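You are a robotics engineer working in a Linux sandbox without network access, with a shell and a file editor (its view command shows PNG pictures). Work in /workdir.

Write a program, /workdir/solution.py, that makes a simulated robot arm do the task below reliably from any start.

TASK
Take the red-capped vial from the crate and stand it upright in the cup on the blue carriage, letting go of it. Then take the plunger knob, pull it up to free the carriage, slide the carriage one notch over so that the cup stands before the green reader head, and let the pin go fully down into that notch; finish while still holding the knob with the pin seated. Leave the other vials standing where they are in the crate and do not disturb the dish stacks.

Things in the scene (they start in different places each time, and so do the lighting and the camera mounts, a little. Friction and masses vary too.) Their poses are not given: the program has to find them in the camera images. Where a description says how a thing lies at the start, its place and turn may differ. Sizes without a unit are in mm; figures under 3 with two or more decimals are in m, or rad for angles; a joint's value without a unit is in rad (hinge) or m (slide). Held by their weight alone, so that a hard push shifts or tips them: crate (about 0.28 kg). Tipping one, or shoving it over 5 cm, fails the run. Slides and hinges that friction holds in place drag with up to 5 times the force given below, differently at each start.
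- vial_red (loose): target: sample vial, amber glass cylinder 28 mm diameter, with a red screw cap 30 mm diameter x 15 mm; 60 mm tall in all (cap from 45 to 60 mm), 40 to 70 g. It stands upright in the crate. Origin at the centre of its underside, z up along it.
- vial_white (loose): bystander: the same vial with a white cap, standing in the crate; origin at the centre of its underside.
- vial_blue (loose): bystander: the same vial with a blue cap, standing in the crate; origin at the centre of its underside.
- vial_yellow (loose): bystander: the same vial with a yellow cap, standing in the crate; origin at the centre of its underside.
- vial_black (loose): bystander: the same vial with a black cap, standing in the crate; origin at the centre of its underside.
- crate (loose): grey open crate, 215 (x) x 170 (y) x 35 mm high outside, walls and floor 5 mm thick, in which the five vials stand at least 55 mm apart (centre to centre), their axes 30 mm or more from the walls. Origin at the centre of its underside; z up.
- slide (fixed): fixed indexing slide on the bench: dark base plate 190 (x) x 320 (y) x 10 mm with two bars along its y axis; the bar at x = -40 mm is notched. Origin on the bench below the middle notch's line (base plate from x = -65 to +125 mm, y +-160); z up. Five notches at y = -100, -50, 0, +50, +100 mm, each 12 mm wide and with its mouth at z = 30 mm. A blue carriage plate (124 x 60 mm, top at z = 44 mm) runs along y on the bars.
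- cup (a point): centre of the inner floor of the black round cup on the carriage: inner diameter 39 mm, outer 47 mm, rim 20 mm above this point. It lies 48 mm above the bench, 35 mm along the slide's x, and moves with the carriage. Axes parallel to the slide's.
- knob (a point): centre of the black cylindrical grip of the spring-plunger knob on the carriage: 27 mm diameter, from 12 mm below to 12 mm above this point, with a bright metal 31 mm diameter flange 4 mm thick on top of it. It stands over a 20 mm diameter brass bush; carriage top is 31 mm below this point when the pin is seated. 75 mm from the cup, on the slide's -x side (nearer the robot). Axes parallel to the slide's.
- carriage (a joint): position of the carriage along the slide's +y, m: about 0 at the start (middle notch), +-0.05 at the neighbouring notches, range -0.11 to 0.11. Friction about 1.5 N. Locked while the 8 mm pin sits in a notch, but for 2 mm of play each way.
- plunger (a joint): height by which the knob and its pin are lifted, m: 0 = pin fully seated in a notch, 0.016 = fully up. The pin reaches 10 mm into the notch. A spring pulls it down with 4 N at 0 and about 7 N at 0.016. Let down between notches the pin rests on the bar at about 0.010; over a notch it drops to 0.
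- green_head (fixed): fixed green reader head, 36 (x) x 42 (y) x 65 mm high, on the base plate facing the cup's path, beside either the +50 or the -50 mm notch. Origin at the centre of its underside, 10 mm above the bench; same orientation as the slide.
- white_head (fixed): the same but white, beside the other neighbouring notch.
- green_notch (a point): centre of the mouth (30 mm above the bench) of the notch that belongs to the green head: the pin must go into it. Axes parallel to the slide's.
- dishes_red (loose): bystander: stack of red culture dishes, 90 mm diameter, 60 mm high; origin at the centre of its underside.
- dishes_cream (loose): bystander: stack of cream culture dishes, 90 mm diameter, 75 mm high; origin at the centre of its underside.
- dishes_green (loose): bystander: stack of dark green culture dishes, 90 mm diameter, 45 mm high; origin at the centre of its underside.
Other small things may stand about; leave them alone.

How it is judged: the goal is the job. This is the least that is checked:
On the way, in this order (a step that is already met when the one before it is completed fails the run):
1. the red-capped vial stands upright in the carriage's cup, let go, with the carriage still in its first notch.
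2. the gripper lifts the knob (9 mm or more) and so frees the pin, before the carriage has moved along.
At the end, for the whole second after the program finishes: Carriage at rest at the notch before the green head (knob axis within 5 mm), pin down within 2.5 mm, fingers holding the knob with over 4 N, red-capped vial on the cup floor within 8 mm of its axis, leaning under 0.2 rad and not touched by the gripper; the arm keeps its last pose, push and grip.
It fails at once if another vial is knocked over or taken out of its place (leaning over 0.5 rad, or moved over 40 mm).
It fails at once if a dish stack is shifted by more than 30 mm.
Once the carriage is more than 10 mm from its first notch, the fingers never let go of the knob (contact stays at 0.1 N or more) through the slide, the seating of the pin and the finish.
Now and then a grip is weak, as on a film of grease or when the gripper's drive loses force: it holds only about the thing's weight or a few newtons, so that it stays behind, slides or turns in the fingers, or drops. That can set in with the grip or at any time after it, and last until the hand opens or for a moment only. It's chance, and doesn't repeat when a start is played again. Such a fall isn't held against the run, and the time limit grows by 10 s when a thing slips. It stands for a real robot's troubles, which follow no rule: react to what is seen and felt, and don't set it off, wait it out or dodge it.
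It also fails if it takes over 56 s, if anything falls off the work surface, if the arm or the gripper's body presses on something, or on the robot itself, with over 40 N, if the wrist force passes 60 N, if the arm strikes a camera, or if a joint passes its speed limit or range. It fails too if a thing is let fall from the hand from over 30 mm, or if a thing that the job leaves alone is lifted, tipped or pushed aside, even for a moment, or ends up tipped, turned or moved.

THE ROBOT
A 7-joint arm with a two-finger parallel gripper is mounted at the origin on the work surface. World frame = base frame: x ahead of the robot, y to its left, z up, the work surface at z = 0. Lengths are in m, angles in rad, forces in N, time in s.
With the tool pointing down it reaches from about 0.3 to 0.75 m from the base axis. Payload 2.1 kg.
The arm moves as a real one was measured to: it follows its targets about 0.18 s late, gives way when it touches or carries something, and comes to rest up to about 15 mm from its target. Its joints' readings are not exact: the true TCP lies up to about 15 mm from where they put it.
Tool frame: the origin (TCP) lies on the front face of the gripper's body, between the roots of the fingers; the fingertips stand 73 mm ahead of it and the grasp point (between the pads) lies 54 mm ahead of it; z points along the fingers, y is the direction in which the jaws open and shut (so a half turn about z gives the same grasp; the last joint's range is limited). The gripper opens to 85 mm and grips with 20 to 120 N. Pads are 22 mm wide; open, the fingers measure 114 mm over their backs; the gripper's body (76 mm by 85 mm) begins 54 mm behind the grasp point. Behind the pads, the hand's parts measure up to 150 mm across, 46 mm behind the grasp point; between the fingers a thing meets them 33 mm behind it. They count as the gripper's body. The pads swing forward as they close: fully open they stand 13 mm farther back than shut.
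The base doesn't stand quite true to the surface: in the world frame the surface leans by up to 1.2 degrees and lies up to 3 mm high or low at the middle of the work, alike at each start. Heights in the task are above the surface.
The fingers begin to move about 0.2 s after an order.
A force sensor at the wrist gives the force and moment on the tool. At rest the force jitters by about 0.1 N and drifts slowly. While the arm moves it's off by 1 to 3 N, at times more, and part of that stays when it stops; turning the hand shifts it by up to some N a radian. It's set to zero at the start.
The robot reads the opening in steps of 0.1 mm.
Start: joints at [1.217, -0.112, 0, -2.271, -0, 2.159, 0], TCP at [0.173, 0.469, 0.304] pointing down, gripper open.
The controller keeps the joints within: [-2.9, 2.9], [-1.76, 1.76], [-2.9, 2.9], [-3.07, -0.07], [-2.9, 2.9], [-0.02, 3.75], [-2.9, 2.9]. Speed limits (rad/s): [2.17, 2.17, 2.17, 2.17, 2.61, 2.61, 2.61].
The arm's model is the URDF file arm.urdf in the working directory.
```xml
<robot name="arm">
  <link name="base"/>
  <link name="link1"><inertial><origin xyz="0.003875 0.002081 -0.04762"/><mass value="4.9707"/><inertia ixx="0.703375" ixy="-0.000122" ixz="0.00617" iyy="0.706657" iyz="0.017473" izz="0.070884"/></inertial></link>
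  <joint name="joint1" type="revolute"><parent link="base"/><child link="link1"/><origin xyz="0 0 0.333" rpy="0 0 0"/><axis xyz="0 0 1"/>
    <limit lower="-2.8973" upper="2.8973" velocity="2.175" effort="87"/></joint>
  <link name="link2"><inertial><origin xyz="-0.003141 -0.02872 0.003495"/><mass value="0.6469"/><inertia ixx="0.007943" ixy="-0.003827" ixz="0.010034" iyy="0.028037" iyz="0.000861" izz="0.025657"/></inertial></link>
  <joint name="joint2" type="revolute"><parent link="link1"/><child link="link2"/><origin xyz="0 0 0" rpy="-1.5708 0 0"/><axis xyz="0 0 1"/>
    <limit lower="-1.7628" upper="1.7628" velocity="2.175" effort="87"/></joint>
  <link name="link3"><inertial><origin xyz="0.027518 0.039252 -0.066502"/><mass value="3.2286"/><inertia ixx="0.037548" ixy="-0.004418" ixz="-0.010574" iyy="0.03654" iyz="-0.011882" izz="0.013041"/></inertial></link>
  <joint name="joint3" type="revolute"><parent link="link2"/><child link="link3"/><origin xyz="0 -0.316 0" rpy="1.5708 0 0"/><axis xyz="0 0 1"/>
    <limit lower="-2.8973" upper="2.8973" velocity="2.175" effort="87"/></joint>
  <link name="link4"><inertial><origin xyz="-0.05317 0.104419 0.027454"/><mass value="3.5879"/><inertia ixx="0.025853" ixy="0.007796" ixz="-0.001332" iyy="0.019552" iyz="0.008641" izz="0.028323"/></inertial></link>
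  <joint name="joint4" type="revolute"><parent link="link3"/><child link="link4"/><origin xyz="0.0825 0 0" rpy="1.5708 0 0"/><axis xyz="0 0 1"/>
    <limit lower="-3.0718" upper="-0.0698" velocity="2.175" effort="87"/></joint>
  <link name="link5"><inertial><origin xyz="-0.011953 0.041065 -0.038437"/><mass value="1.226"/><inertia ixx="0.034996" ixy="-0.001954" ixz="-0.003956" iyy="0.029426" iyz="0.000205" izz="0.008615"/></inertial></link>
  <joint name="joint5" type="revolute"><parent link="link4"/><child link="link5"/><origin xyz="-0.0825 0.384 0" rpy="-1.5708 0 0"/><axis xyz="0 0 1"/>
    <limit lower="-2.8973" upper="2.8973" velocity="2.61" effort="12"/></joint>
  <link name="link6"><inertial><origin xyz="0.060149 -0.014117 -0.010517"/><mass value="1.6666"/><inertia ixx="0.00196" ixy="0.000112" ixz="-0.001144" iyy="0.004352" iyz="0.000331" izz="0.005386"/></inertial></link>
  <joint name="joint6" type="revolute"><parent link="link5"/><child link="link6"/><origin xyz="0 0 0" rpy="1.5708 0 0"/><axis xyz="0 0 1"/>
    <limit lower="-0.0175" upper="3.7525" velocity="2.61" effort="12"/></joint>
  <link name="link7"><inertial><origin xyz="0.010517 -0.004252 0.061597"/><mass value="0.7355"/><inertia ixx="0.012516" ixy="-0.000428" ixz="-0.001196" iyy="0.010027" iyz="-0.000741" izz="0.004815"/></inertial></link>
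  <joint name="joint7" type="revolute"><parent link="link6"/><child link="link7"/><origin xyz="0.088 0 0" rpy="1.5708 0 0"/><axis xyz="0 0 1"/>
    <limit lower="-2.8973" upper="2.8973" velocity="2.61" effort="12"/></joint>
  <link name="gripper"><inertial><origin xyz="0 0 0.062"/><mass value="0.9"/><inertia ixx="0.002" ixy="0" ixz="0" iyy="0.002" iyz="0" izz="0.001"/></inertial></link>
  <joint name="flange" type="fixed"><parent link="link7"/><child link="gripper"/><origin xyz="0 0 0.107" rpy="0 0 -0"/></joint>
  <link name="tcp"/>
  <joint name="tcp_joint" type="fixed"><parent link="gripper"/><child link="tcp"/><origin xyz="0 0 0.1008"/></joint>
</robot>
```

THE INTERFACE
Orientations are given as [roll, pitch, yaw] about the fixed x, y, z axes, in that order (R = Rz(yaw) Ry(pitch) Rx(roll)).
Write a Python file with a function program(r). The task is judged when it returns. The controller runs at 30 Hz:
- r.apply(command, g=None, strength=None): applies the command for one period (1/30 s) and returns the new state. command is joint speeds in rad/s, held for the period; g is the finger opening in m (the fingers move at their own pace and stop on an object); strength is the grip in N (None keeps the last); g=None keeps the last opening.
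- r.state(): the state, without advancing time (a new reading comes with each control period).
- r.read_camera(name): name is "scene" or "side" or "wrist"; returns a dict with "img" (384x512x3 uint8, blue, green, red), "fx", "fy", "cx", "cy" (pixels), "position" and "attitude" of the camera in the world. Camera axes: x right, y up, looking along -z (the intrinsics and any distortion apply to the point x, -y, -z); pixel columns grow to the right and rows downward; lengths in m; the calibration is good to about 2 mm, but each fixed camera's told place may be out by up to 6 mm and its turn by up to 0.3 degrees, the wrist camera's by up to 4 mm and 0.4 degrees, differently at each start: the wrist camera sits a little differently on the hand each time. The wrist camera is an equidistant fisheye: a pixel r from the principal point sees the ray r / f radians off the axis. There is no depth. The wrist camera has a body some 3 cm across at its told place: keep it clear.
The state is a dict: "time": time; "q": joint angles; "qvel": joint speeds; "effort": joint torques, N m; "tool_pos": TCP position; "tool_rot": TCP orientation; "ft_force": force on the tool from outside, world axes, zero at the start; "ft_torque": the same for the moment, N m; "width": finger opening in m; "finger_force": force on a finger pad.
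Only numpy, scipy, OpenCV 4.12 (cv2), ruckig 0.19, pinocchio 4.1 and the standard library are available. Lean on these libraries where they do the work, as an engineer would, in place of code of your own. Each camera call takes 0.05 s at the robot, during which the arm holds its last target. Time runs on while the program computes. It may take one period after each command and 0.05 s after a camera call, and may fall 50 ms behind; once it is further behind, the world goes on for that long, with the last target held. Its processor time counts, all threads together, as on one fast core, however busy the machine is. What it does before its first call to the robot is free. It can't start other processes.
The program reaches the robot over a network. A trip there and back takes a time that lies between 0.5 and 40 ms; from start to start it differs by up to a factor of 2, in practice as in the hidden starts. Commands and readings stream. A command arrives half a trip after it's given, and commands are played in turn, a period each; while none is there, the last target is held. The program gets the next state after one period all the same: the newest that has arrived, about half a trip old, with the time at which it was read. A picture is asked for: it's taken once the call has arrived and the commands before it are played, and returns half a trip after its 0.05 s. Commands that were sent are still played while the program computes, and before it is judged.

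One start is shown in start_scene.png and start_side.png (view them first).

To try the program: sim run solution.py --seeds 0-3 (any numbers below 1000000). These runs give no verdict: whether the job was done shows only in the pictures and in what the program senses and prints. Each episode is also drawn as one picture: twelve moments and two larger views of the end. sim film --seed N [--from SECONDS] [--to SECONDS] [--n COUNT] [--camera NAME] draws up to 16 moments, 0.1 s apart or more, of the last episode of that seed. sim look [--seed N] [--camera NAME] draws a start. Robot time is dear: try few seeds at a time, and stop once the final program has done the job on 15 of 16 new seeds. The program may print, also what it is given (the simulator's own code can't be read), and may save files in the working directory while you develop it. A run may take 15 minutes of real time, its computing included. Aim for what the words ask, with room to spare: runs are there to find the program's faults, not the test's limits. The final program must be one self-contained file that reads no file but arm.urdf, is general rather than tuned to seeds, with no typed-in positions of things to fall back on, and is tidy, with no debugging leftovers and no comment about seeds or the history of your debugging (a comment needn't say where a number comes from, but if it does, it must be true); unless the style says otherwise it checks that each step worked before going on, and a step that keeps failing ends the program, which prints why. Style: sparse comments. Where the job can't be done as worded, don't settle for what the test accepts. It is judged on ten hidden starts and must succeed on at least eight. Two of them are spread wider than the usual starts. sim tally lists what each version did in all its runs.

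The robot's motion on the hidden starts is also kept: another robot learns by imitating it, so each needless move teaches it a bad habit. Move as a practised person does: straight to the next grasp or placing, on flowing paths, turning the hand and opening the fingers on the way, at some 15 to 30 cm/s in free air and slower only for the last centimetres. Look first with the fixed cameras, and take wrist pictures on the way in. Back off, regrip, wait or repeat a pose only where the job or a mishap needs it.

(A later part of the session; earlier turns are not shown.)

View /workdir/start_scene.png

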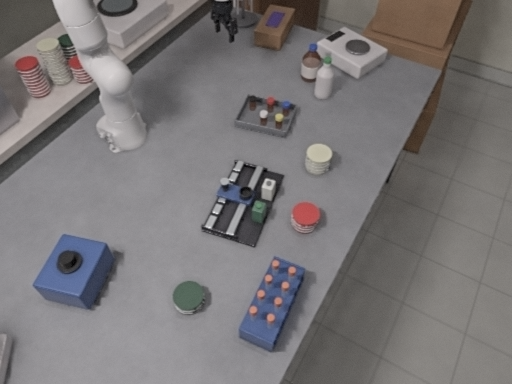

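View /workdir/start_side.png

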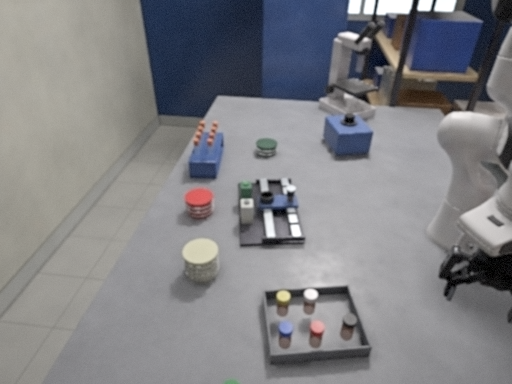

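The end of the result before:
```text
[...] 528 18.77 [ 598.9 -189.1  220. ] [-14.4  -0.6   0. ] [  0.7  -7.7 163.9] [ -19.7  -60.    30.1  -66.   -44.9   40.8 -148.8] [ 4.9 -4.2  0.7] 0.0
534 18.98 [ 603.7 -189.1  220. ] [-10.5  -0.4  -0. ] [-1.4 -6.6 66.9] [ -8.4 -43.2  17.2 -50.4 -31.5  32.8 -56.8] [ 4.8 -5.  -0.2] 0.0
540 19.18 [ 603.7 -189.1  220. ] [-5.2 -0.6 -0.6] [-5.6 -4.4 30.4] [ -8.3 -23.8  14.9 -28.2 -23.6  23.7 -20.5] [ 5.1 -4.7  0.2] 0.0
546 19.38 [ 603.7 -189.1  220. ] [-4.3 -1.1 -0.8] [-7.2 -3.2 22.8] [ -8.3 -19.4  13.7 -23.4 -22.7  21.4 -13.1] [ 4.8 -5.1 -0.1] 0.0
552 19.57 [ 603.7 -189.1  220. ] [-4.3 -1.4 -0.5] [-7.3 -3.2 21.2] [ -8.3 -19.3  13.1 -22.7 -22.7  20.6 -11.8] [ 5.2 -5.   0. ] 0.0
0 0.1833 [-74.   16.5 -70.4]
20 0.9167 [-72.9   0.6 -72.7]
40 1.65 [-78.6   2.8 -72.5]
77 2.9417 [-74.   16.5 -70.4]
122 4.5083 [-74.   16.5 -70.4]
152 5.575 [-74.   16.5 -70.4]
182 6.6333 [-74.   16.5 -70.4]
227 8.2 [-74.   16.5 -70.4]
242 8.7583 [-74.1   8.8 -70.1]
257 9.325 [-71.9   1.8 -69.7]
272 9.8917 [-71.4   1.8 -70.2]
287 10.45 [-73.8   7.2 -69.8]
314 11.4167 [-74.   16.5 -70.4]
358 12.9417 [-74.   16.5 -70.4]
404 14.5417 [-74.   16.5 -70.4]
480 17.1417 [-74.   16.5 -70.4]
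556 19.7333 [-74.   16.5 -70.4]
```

```bash
cd /workdir; cat > a2.py <<'E'
import pickle,glob,cv2,numpy as np
from scipy.spatial.transform import Rotation as Ro
L=pickle.load(open(sorted(glob.glob('data/p1_*.pkl'))[0],'rb'))
P=L['pics']
ims=[cv2.resize(P[13]['img'][30:330,50:450],None,fx=3,fy=3,interpolation=cv2.INTER_CUBIC),cv2.resize(P[15]['img'][0:300,100:500],None,fx=3,fy=3,interpolation=cv2.INTER_CUBIC)]
cv2.imwrite('pics/z.png',np.vstack(ims))
ims=[cv2.resize(P[i]['img'][170:384,150:450],None,fx=3,fy=3,interpolation=cv2.INTER_CUBIC) for i in (4,8,14,16)]
ims=[(255*(i/255.)**.6).astype('u1') for i in ims]
cv2.imwrite('pics/z2.png',np.vstack([np.hstack(ims[:2]),np.hstack(ims[2:])]))
E
python3 a2.py
```

View /workdir/pics/z.png

View /workdir/pics/z2.png

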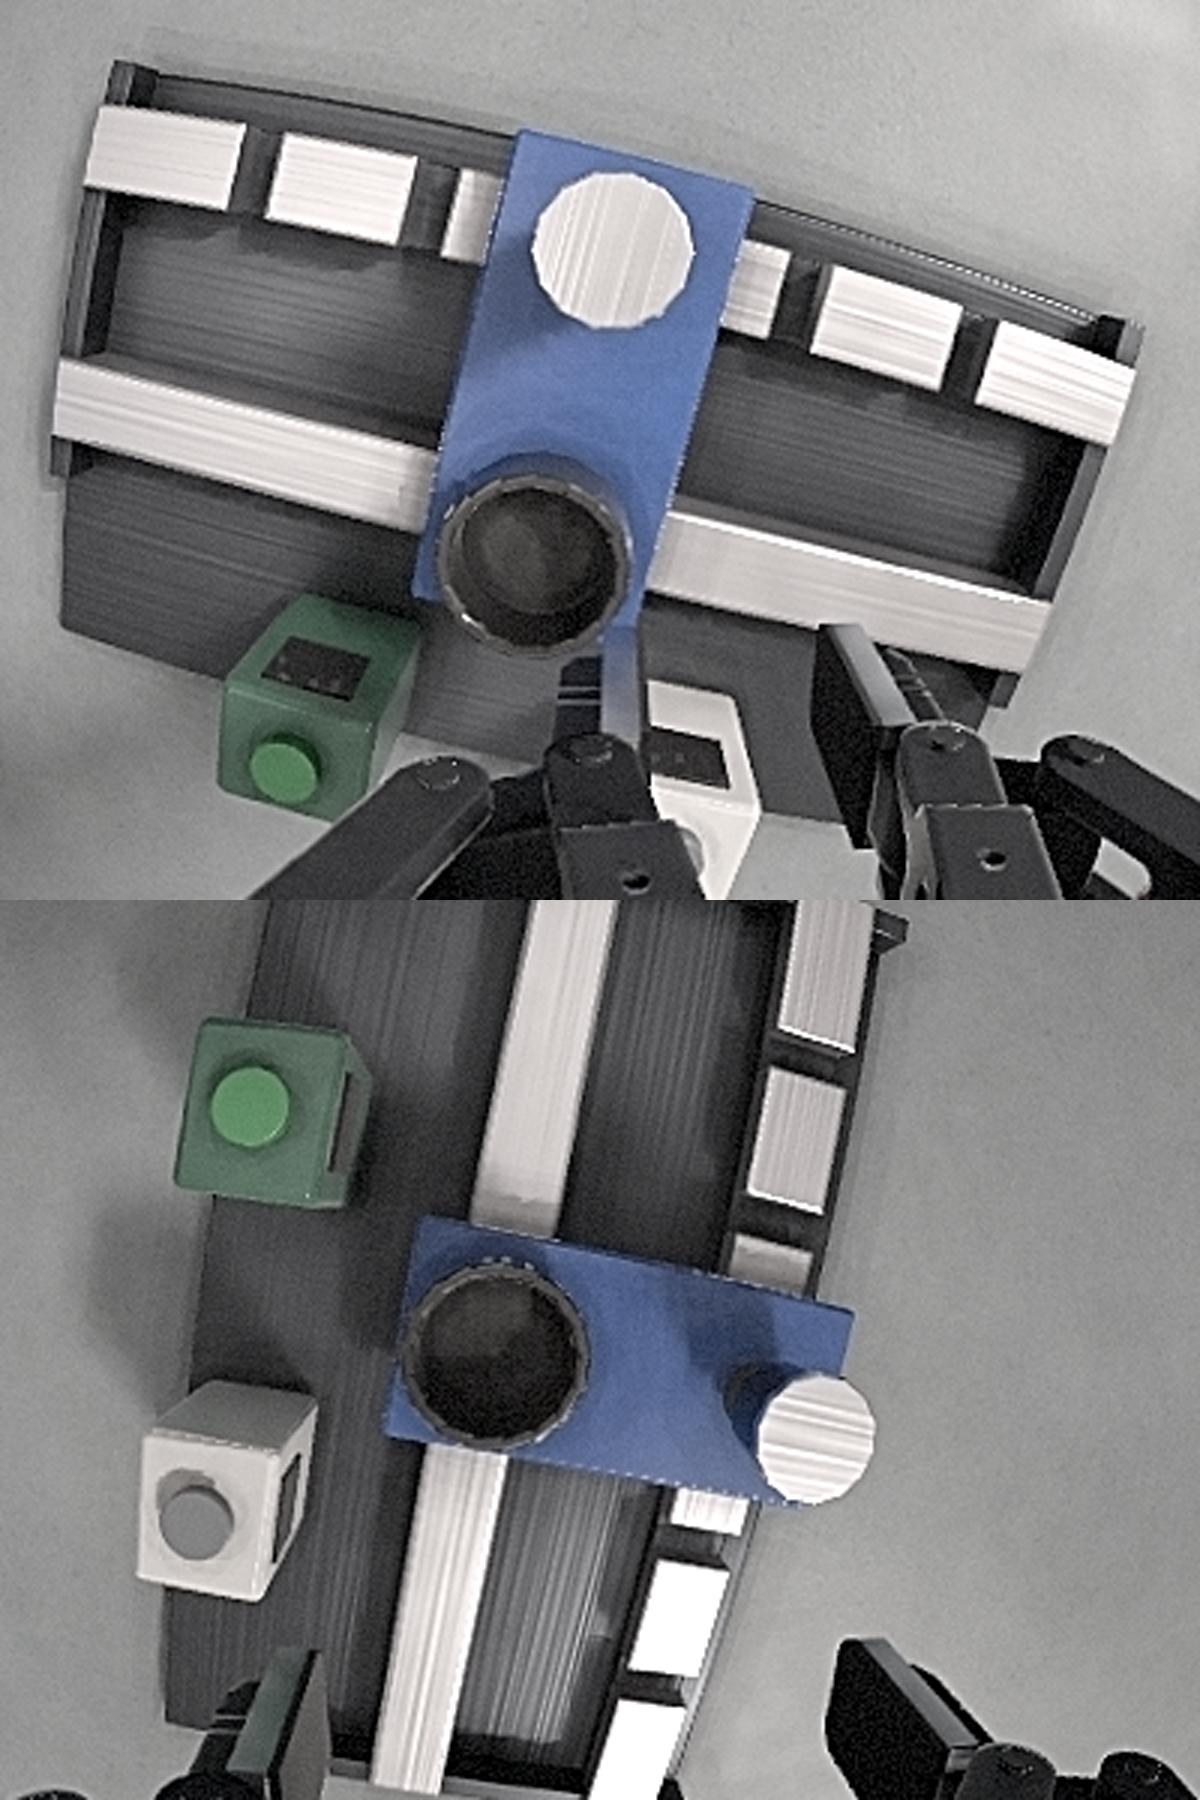

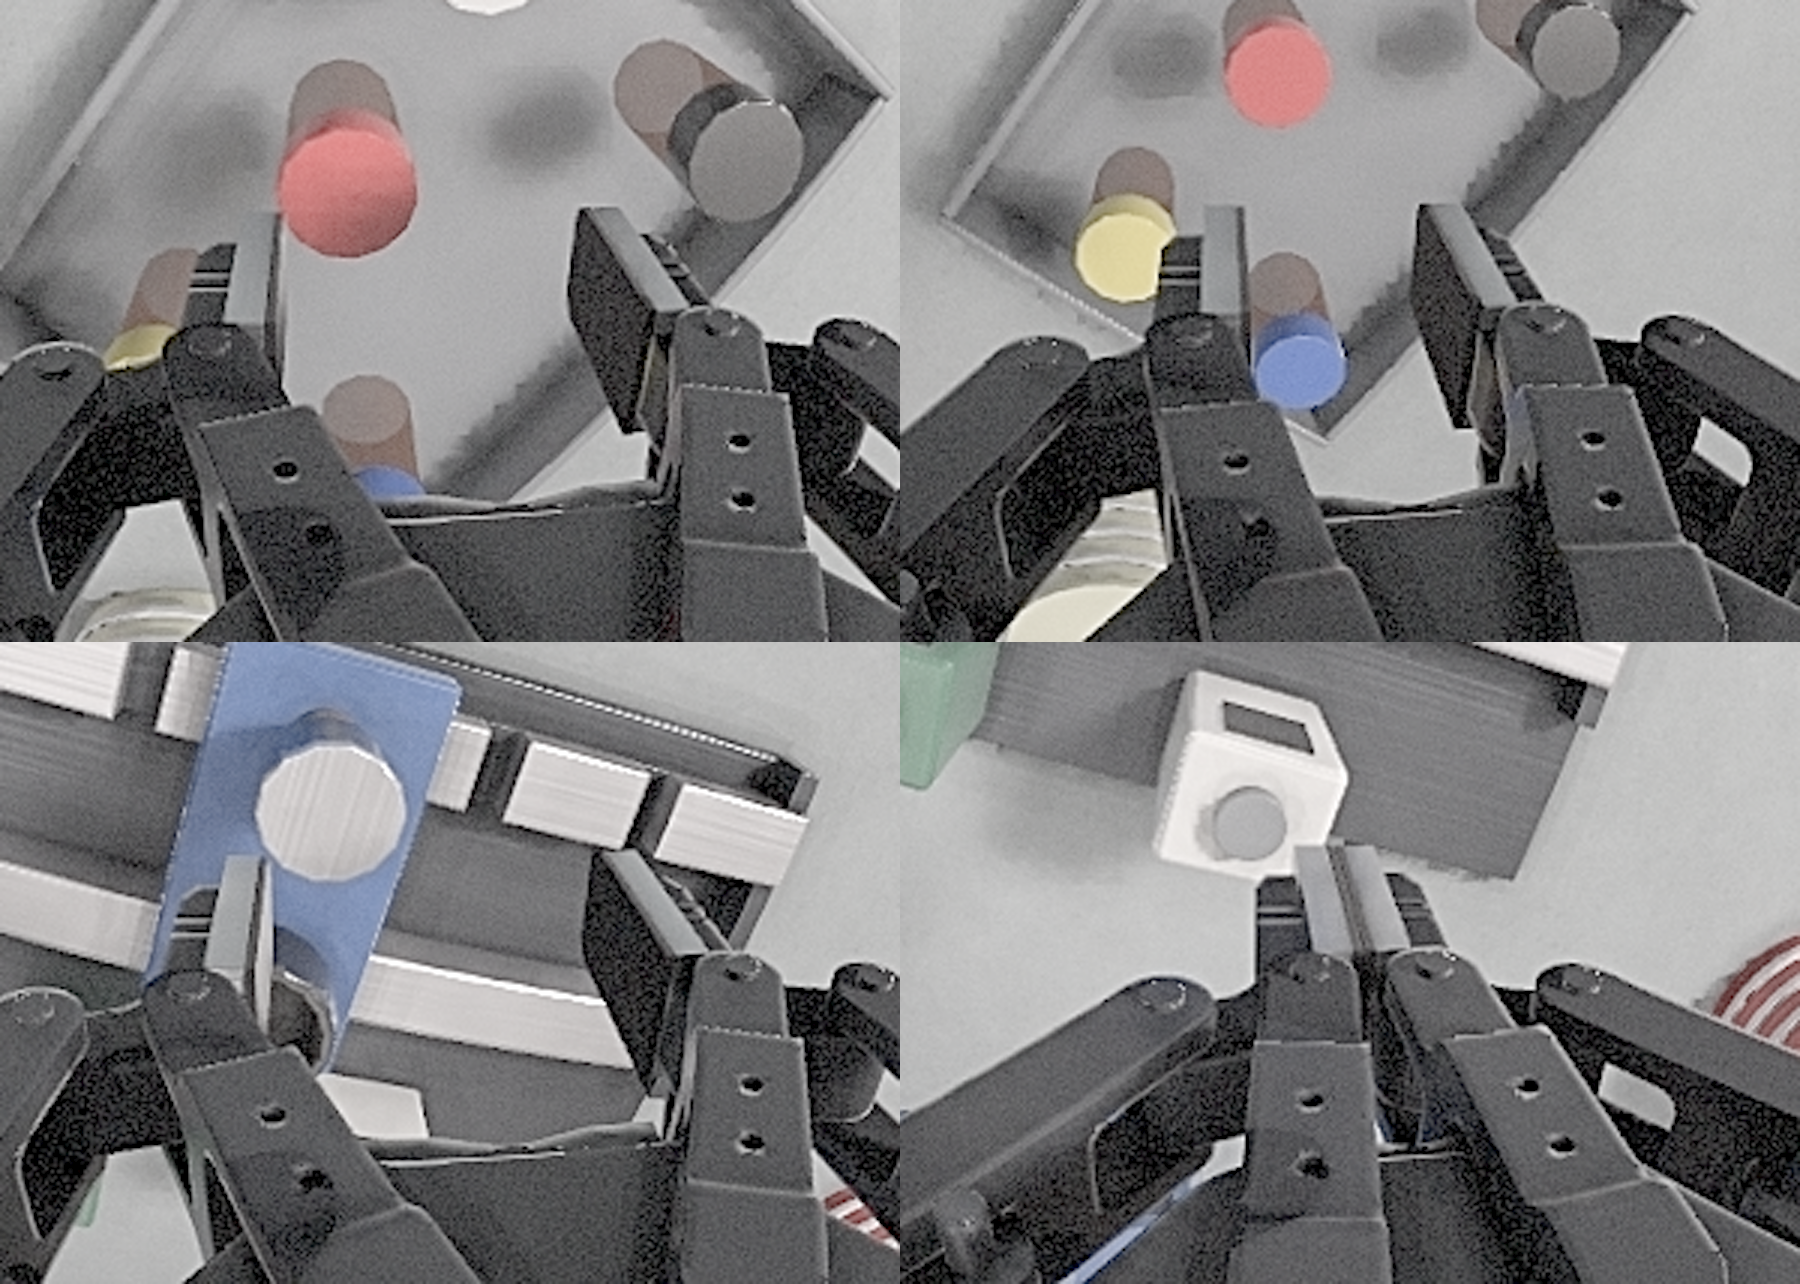

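```bash
cd /workdir; cat > a3.py <<'E'
import pickle,glob,cv2,numpy as np
from scipy.spatial.transform import Rotation as Ro
from scipy.optimize import least_squares
np.set_printoptions(precision=4,suppress=True,linewidth=200)
L=pickle.load(open(sorted(glob.glob('data/p1_*.pkl'))[0],'rb'))
P=L['pics']
def proj(c,X):
    R=Ro.from_euler('xyz',c['attitude']).as_matrix();p=(X-c['position'])@R*[1,-1,-1]
    r=np.hypot(p[...,0],p[...,1]);k=np.arctan2(r,p[...,2])/r
    return np.stack([c['cx']+c['fx']*k*p[...,0],c['cy']+c['fy']*k*p[...,1]],-1)
A=np.array([(521,129),(755,187),(413,594),(613,250),(535,566),(246,124),(232,210),(281,135),(264,218),(418,157),(401,245),(834,265),(811,350),(965,306),(940,390),(1000,320),(975,402),(100,106),(83,186),(1137,369),(1111,444),(60,358),(52,433),(1052,603),(1023,672),(283,772)])
B=np.array([(853,1310),(424,1217),(385,1432),(816,1437),(497,1355),(853,1051),(778,1025),(845,1085),(768,1066),(822,1213),(749,1193),(727,1573),(660,1559),(697,1676),(632,1667),(250,1106),(197,1521),(203,1019),(174,1187),(141,1433),(138,1577)])-[0,900]
A=(A+.5)/3-.5+[50,30];B=(B+.5)/3-.5+[100,0]
def res(p):
    cx,w,e,bx,w2,hx,lz,hx2,cy=p[12:]
    a,b=-40-w,-40+w
    XA=[(cx-62,cy-30,44),(cx-62,cy+30,44),(cx+62,cy-30,44),(-40,cy,91),(35,cy,68),(a,-106,30),(b,-106,30),(a,-94,30),(b,-94,30),(a,-56,30),(b,-56,30),(a,56,30),(b,56,30),(a,94,30),(b,94,30),(a,106,30),(b,106,30),(a,-e,30),(b,-e,30),(a,e,30),(b,e,30),(bx-w2,-e,30),(bx+w2,-e,30),(bx-w2,e,30),(bx+w2,e,30),(hx,-50,lz)]
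    XB=[(cx-62,cy-30,44),(cx+62,cy-30,44),(cx+62,cy+30,44),(-40,cy,91),(35,cy,68),(a,-106,30),(b,-106,30),(a,-94,30),(b,-94,30),(a,-56,30),(b,-56,30),(a,56,30),(b,56,30),(a,94,30),(b,94,30),(hx,-50,lz),(hx,50,lz),(hx2+18,-71,75),(hx2+18,-29,75),(hx2+18,29,75),(hx2+18,71,75)]
    o=[]
    for X,U,c,q in((XA,A,P[13],p[:6]),(XB,B,P[15],p[6:12])):
        o.append((proj(c,Ro.from_rotvec(q[3:]).apply(np.array(X)/1e3)+q[:3])-U).ravel())
    return np.concatenate(o)
s=least_squares(res,[.5,-.19,0,0,0,-.25]*2+[0,12,155,35,12,100,80,100,0],x_scale='jac')
print(s.x,np.std(s.fun));print(s.fun.round(1))
E
python3 a3.py
```

```text
[  0.5062  -0.2218   0.0066  -0.0314  -0.0042  -0.2698   0.503   -0.2227   0.006   -0.0246  -0.0039  -0.2691  -2.0601  11.7612 154.4062  35.2989  11.8553 100.3614  80.5822  99.3246  -0.9156] 0.7099771014442757
[-1.1 -1.1  1.   0.3 -0.6  0.5  0.2  0.3 -0.7  1.   0.1  0.7 -1.5  0.   1.6 -0.8  0.8 -0.1  0.2  0.4 -1.1  0.   0.2  0.  -0.2 -0.  -0.9  0.2 -0.7 -0.6 -0.1 -0.2  0.1 -0.7  0.5 -0.4  0.7 -0.5 -0.5
  0.2  0.2  0.2 -0.2 -0.1  0.   0.2  0.4  0.2  0.6  0.   1.1  0.   1.8  0.1 -1.1 -0.6 -0.6  0.6  0.2  0.1 -0.4  0.7 -0.6 -0.  -0.1  1.  -0.1  1.3  0.9  0.2 -0.4 -0.2 -0.8 -0.2  1.4 -1.2  0.1 -0.4
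  0.5 -0.2 -0.6 -0.4 -0.1  0.5 -0.3  0.9 -0.2 -0.9 -0.4  0.8  1.6 -2.6 -0.7  0.6]
```

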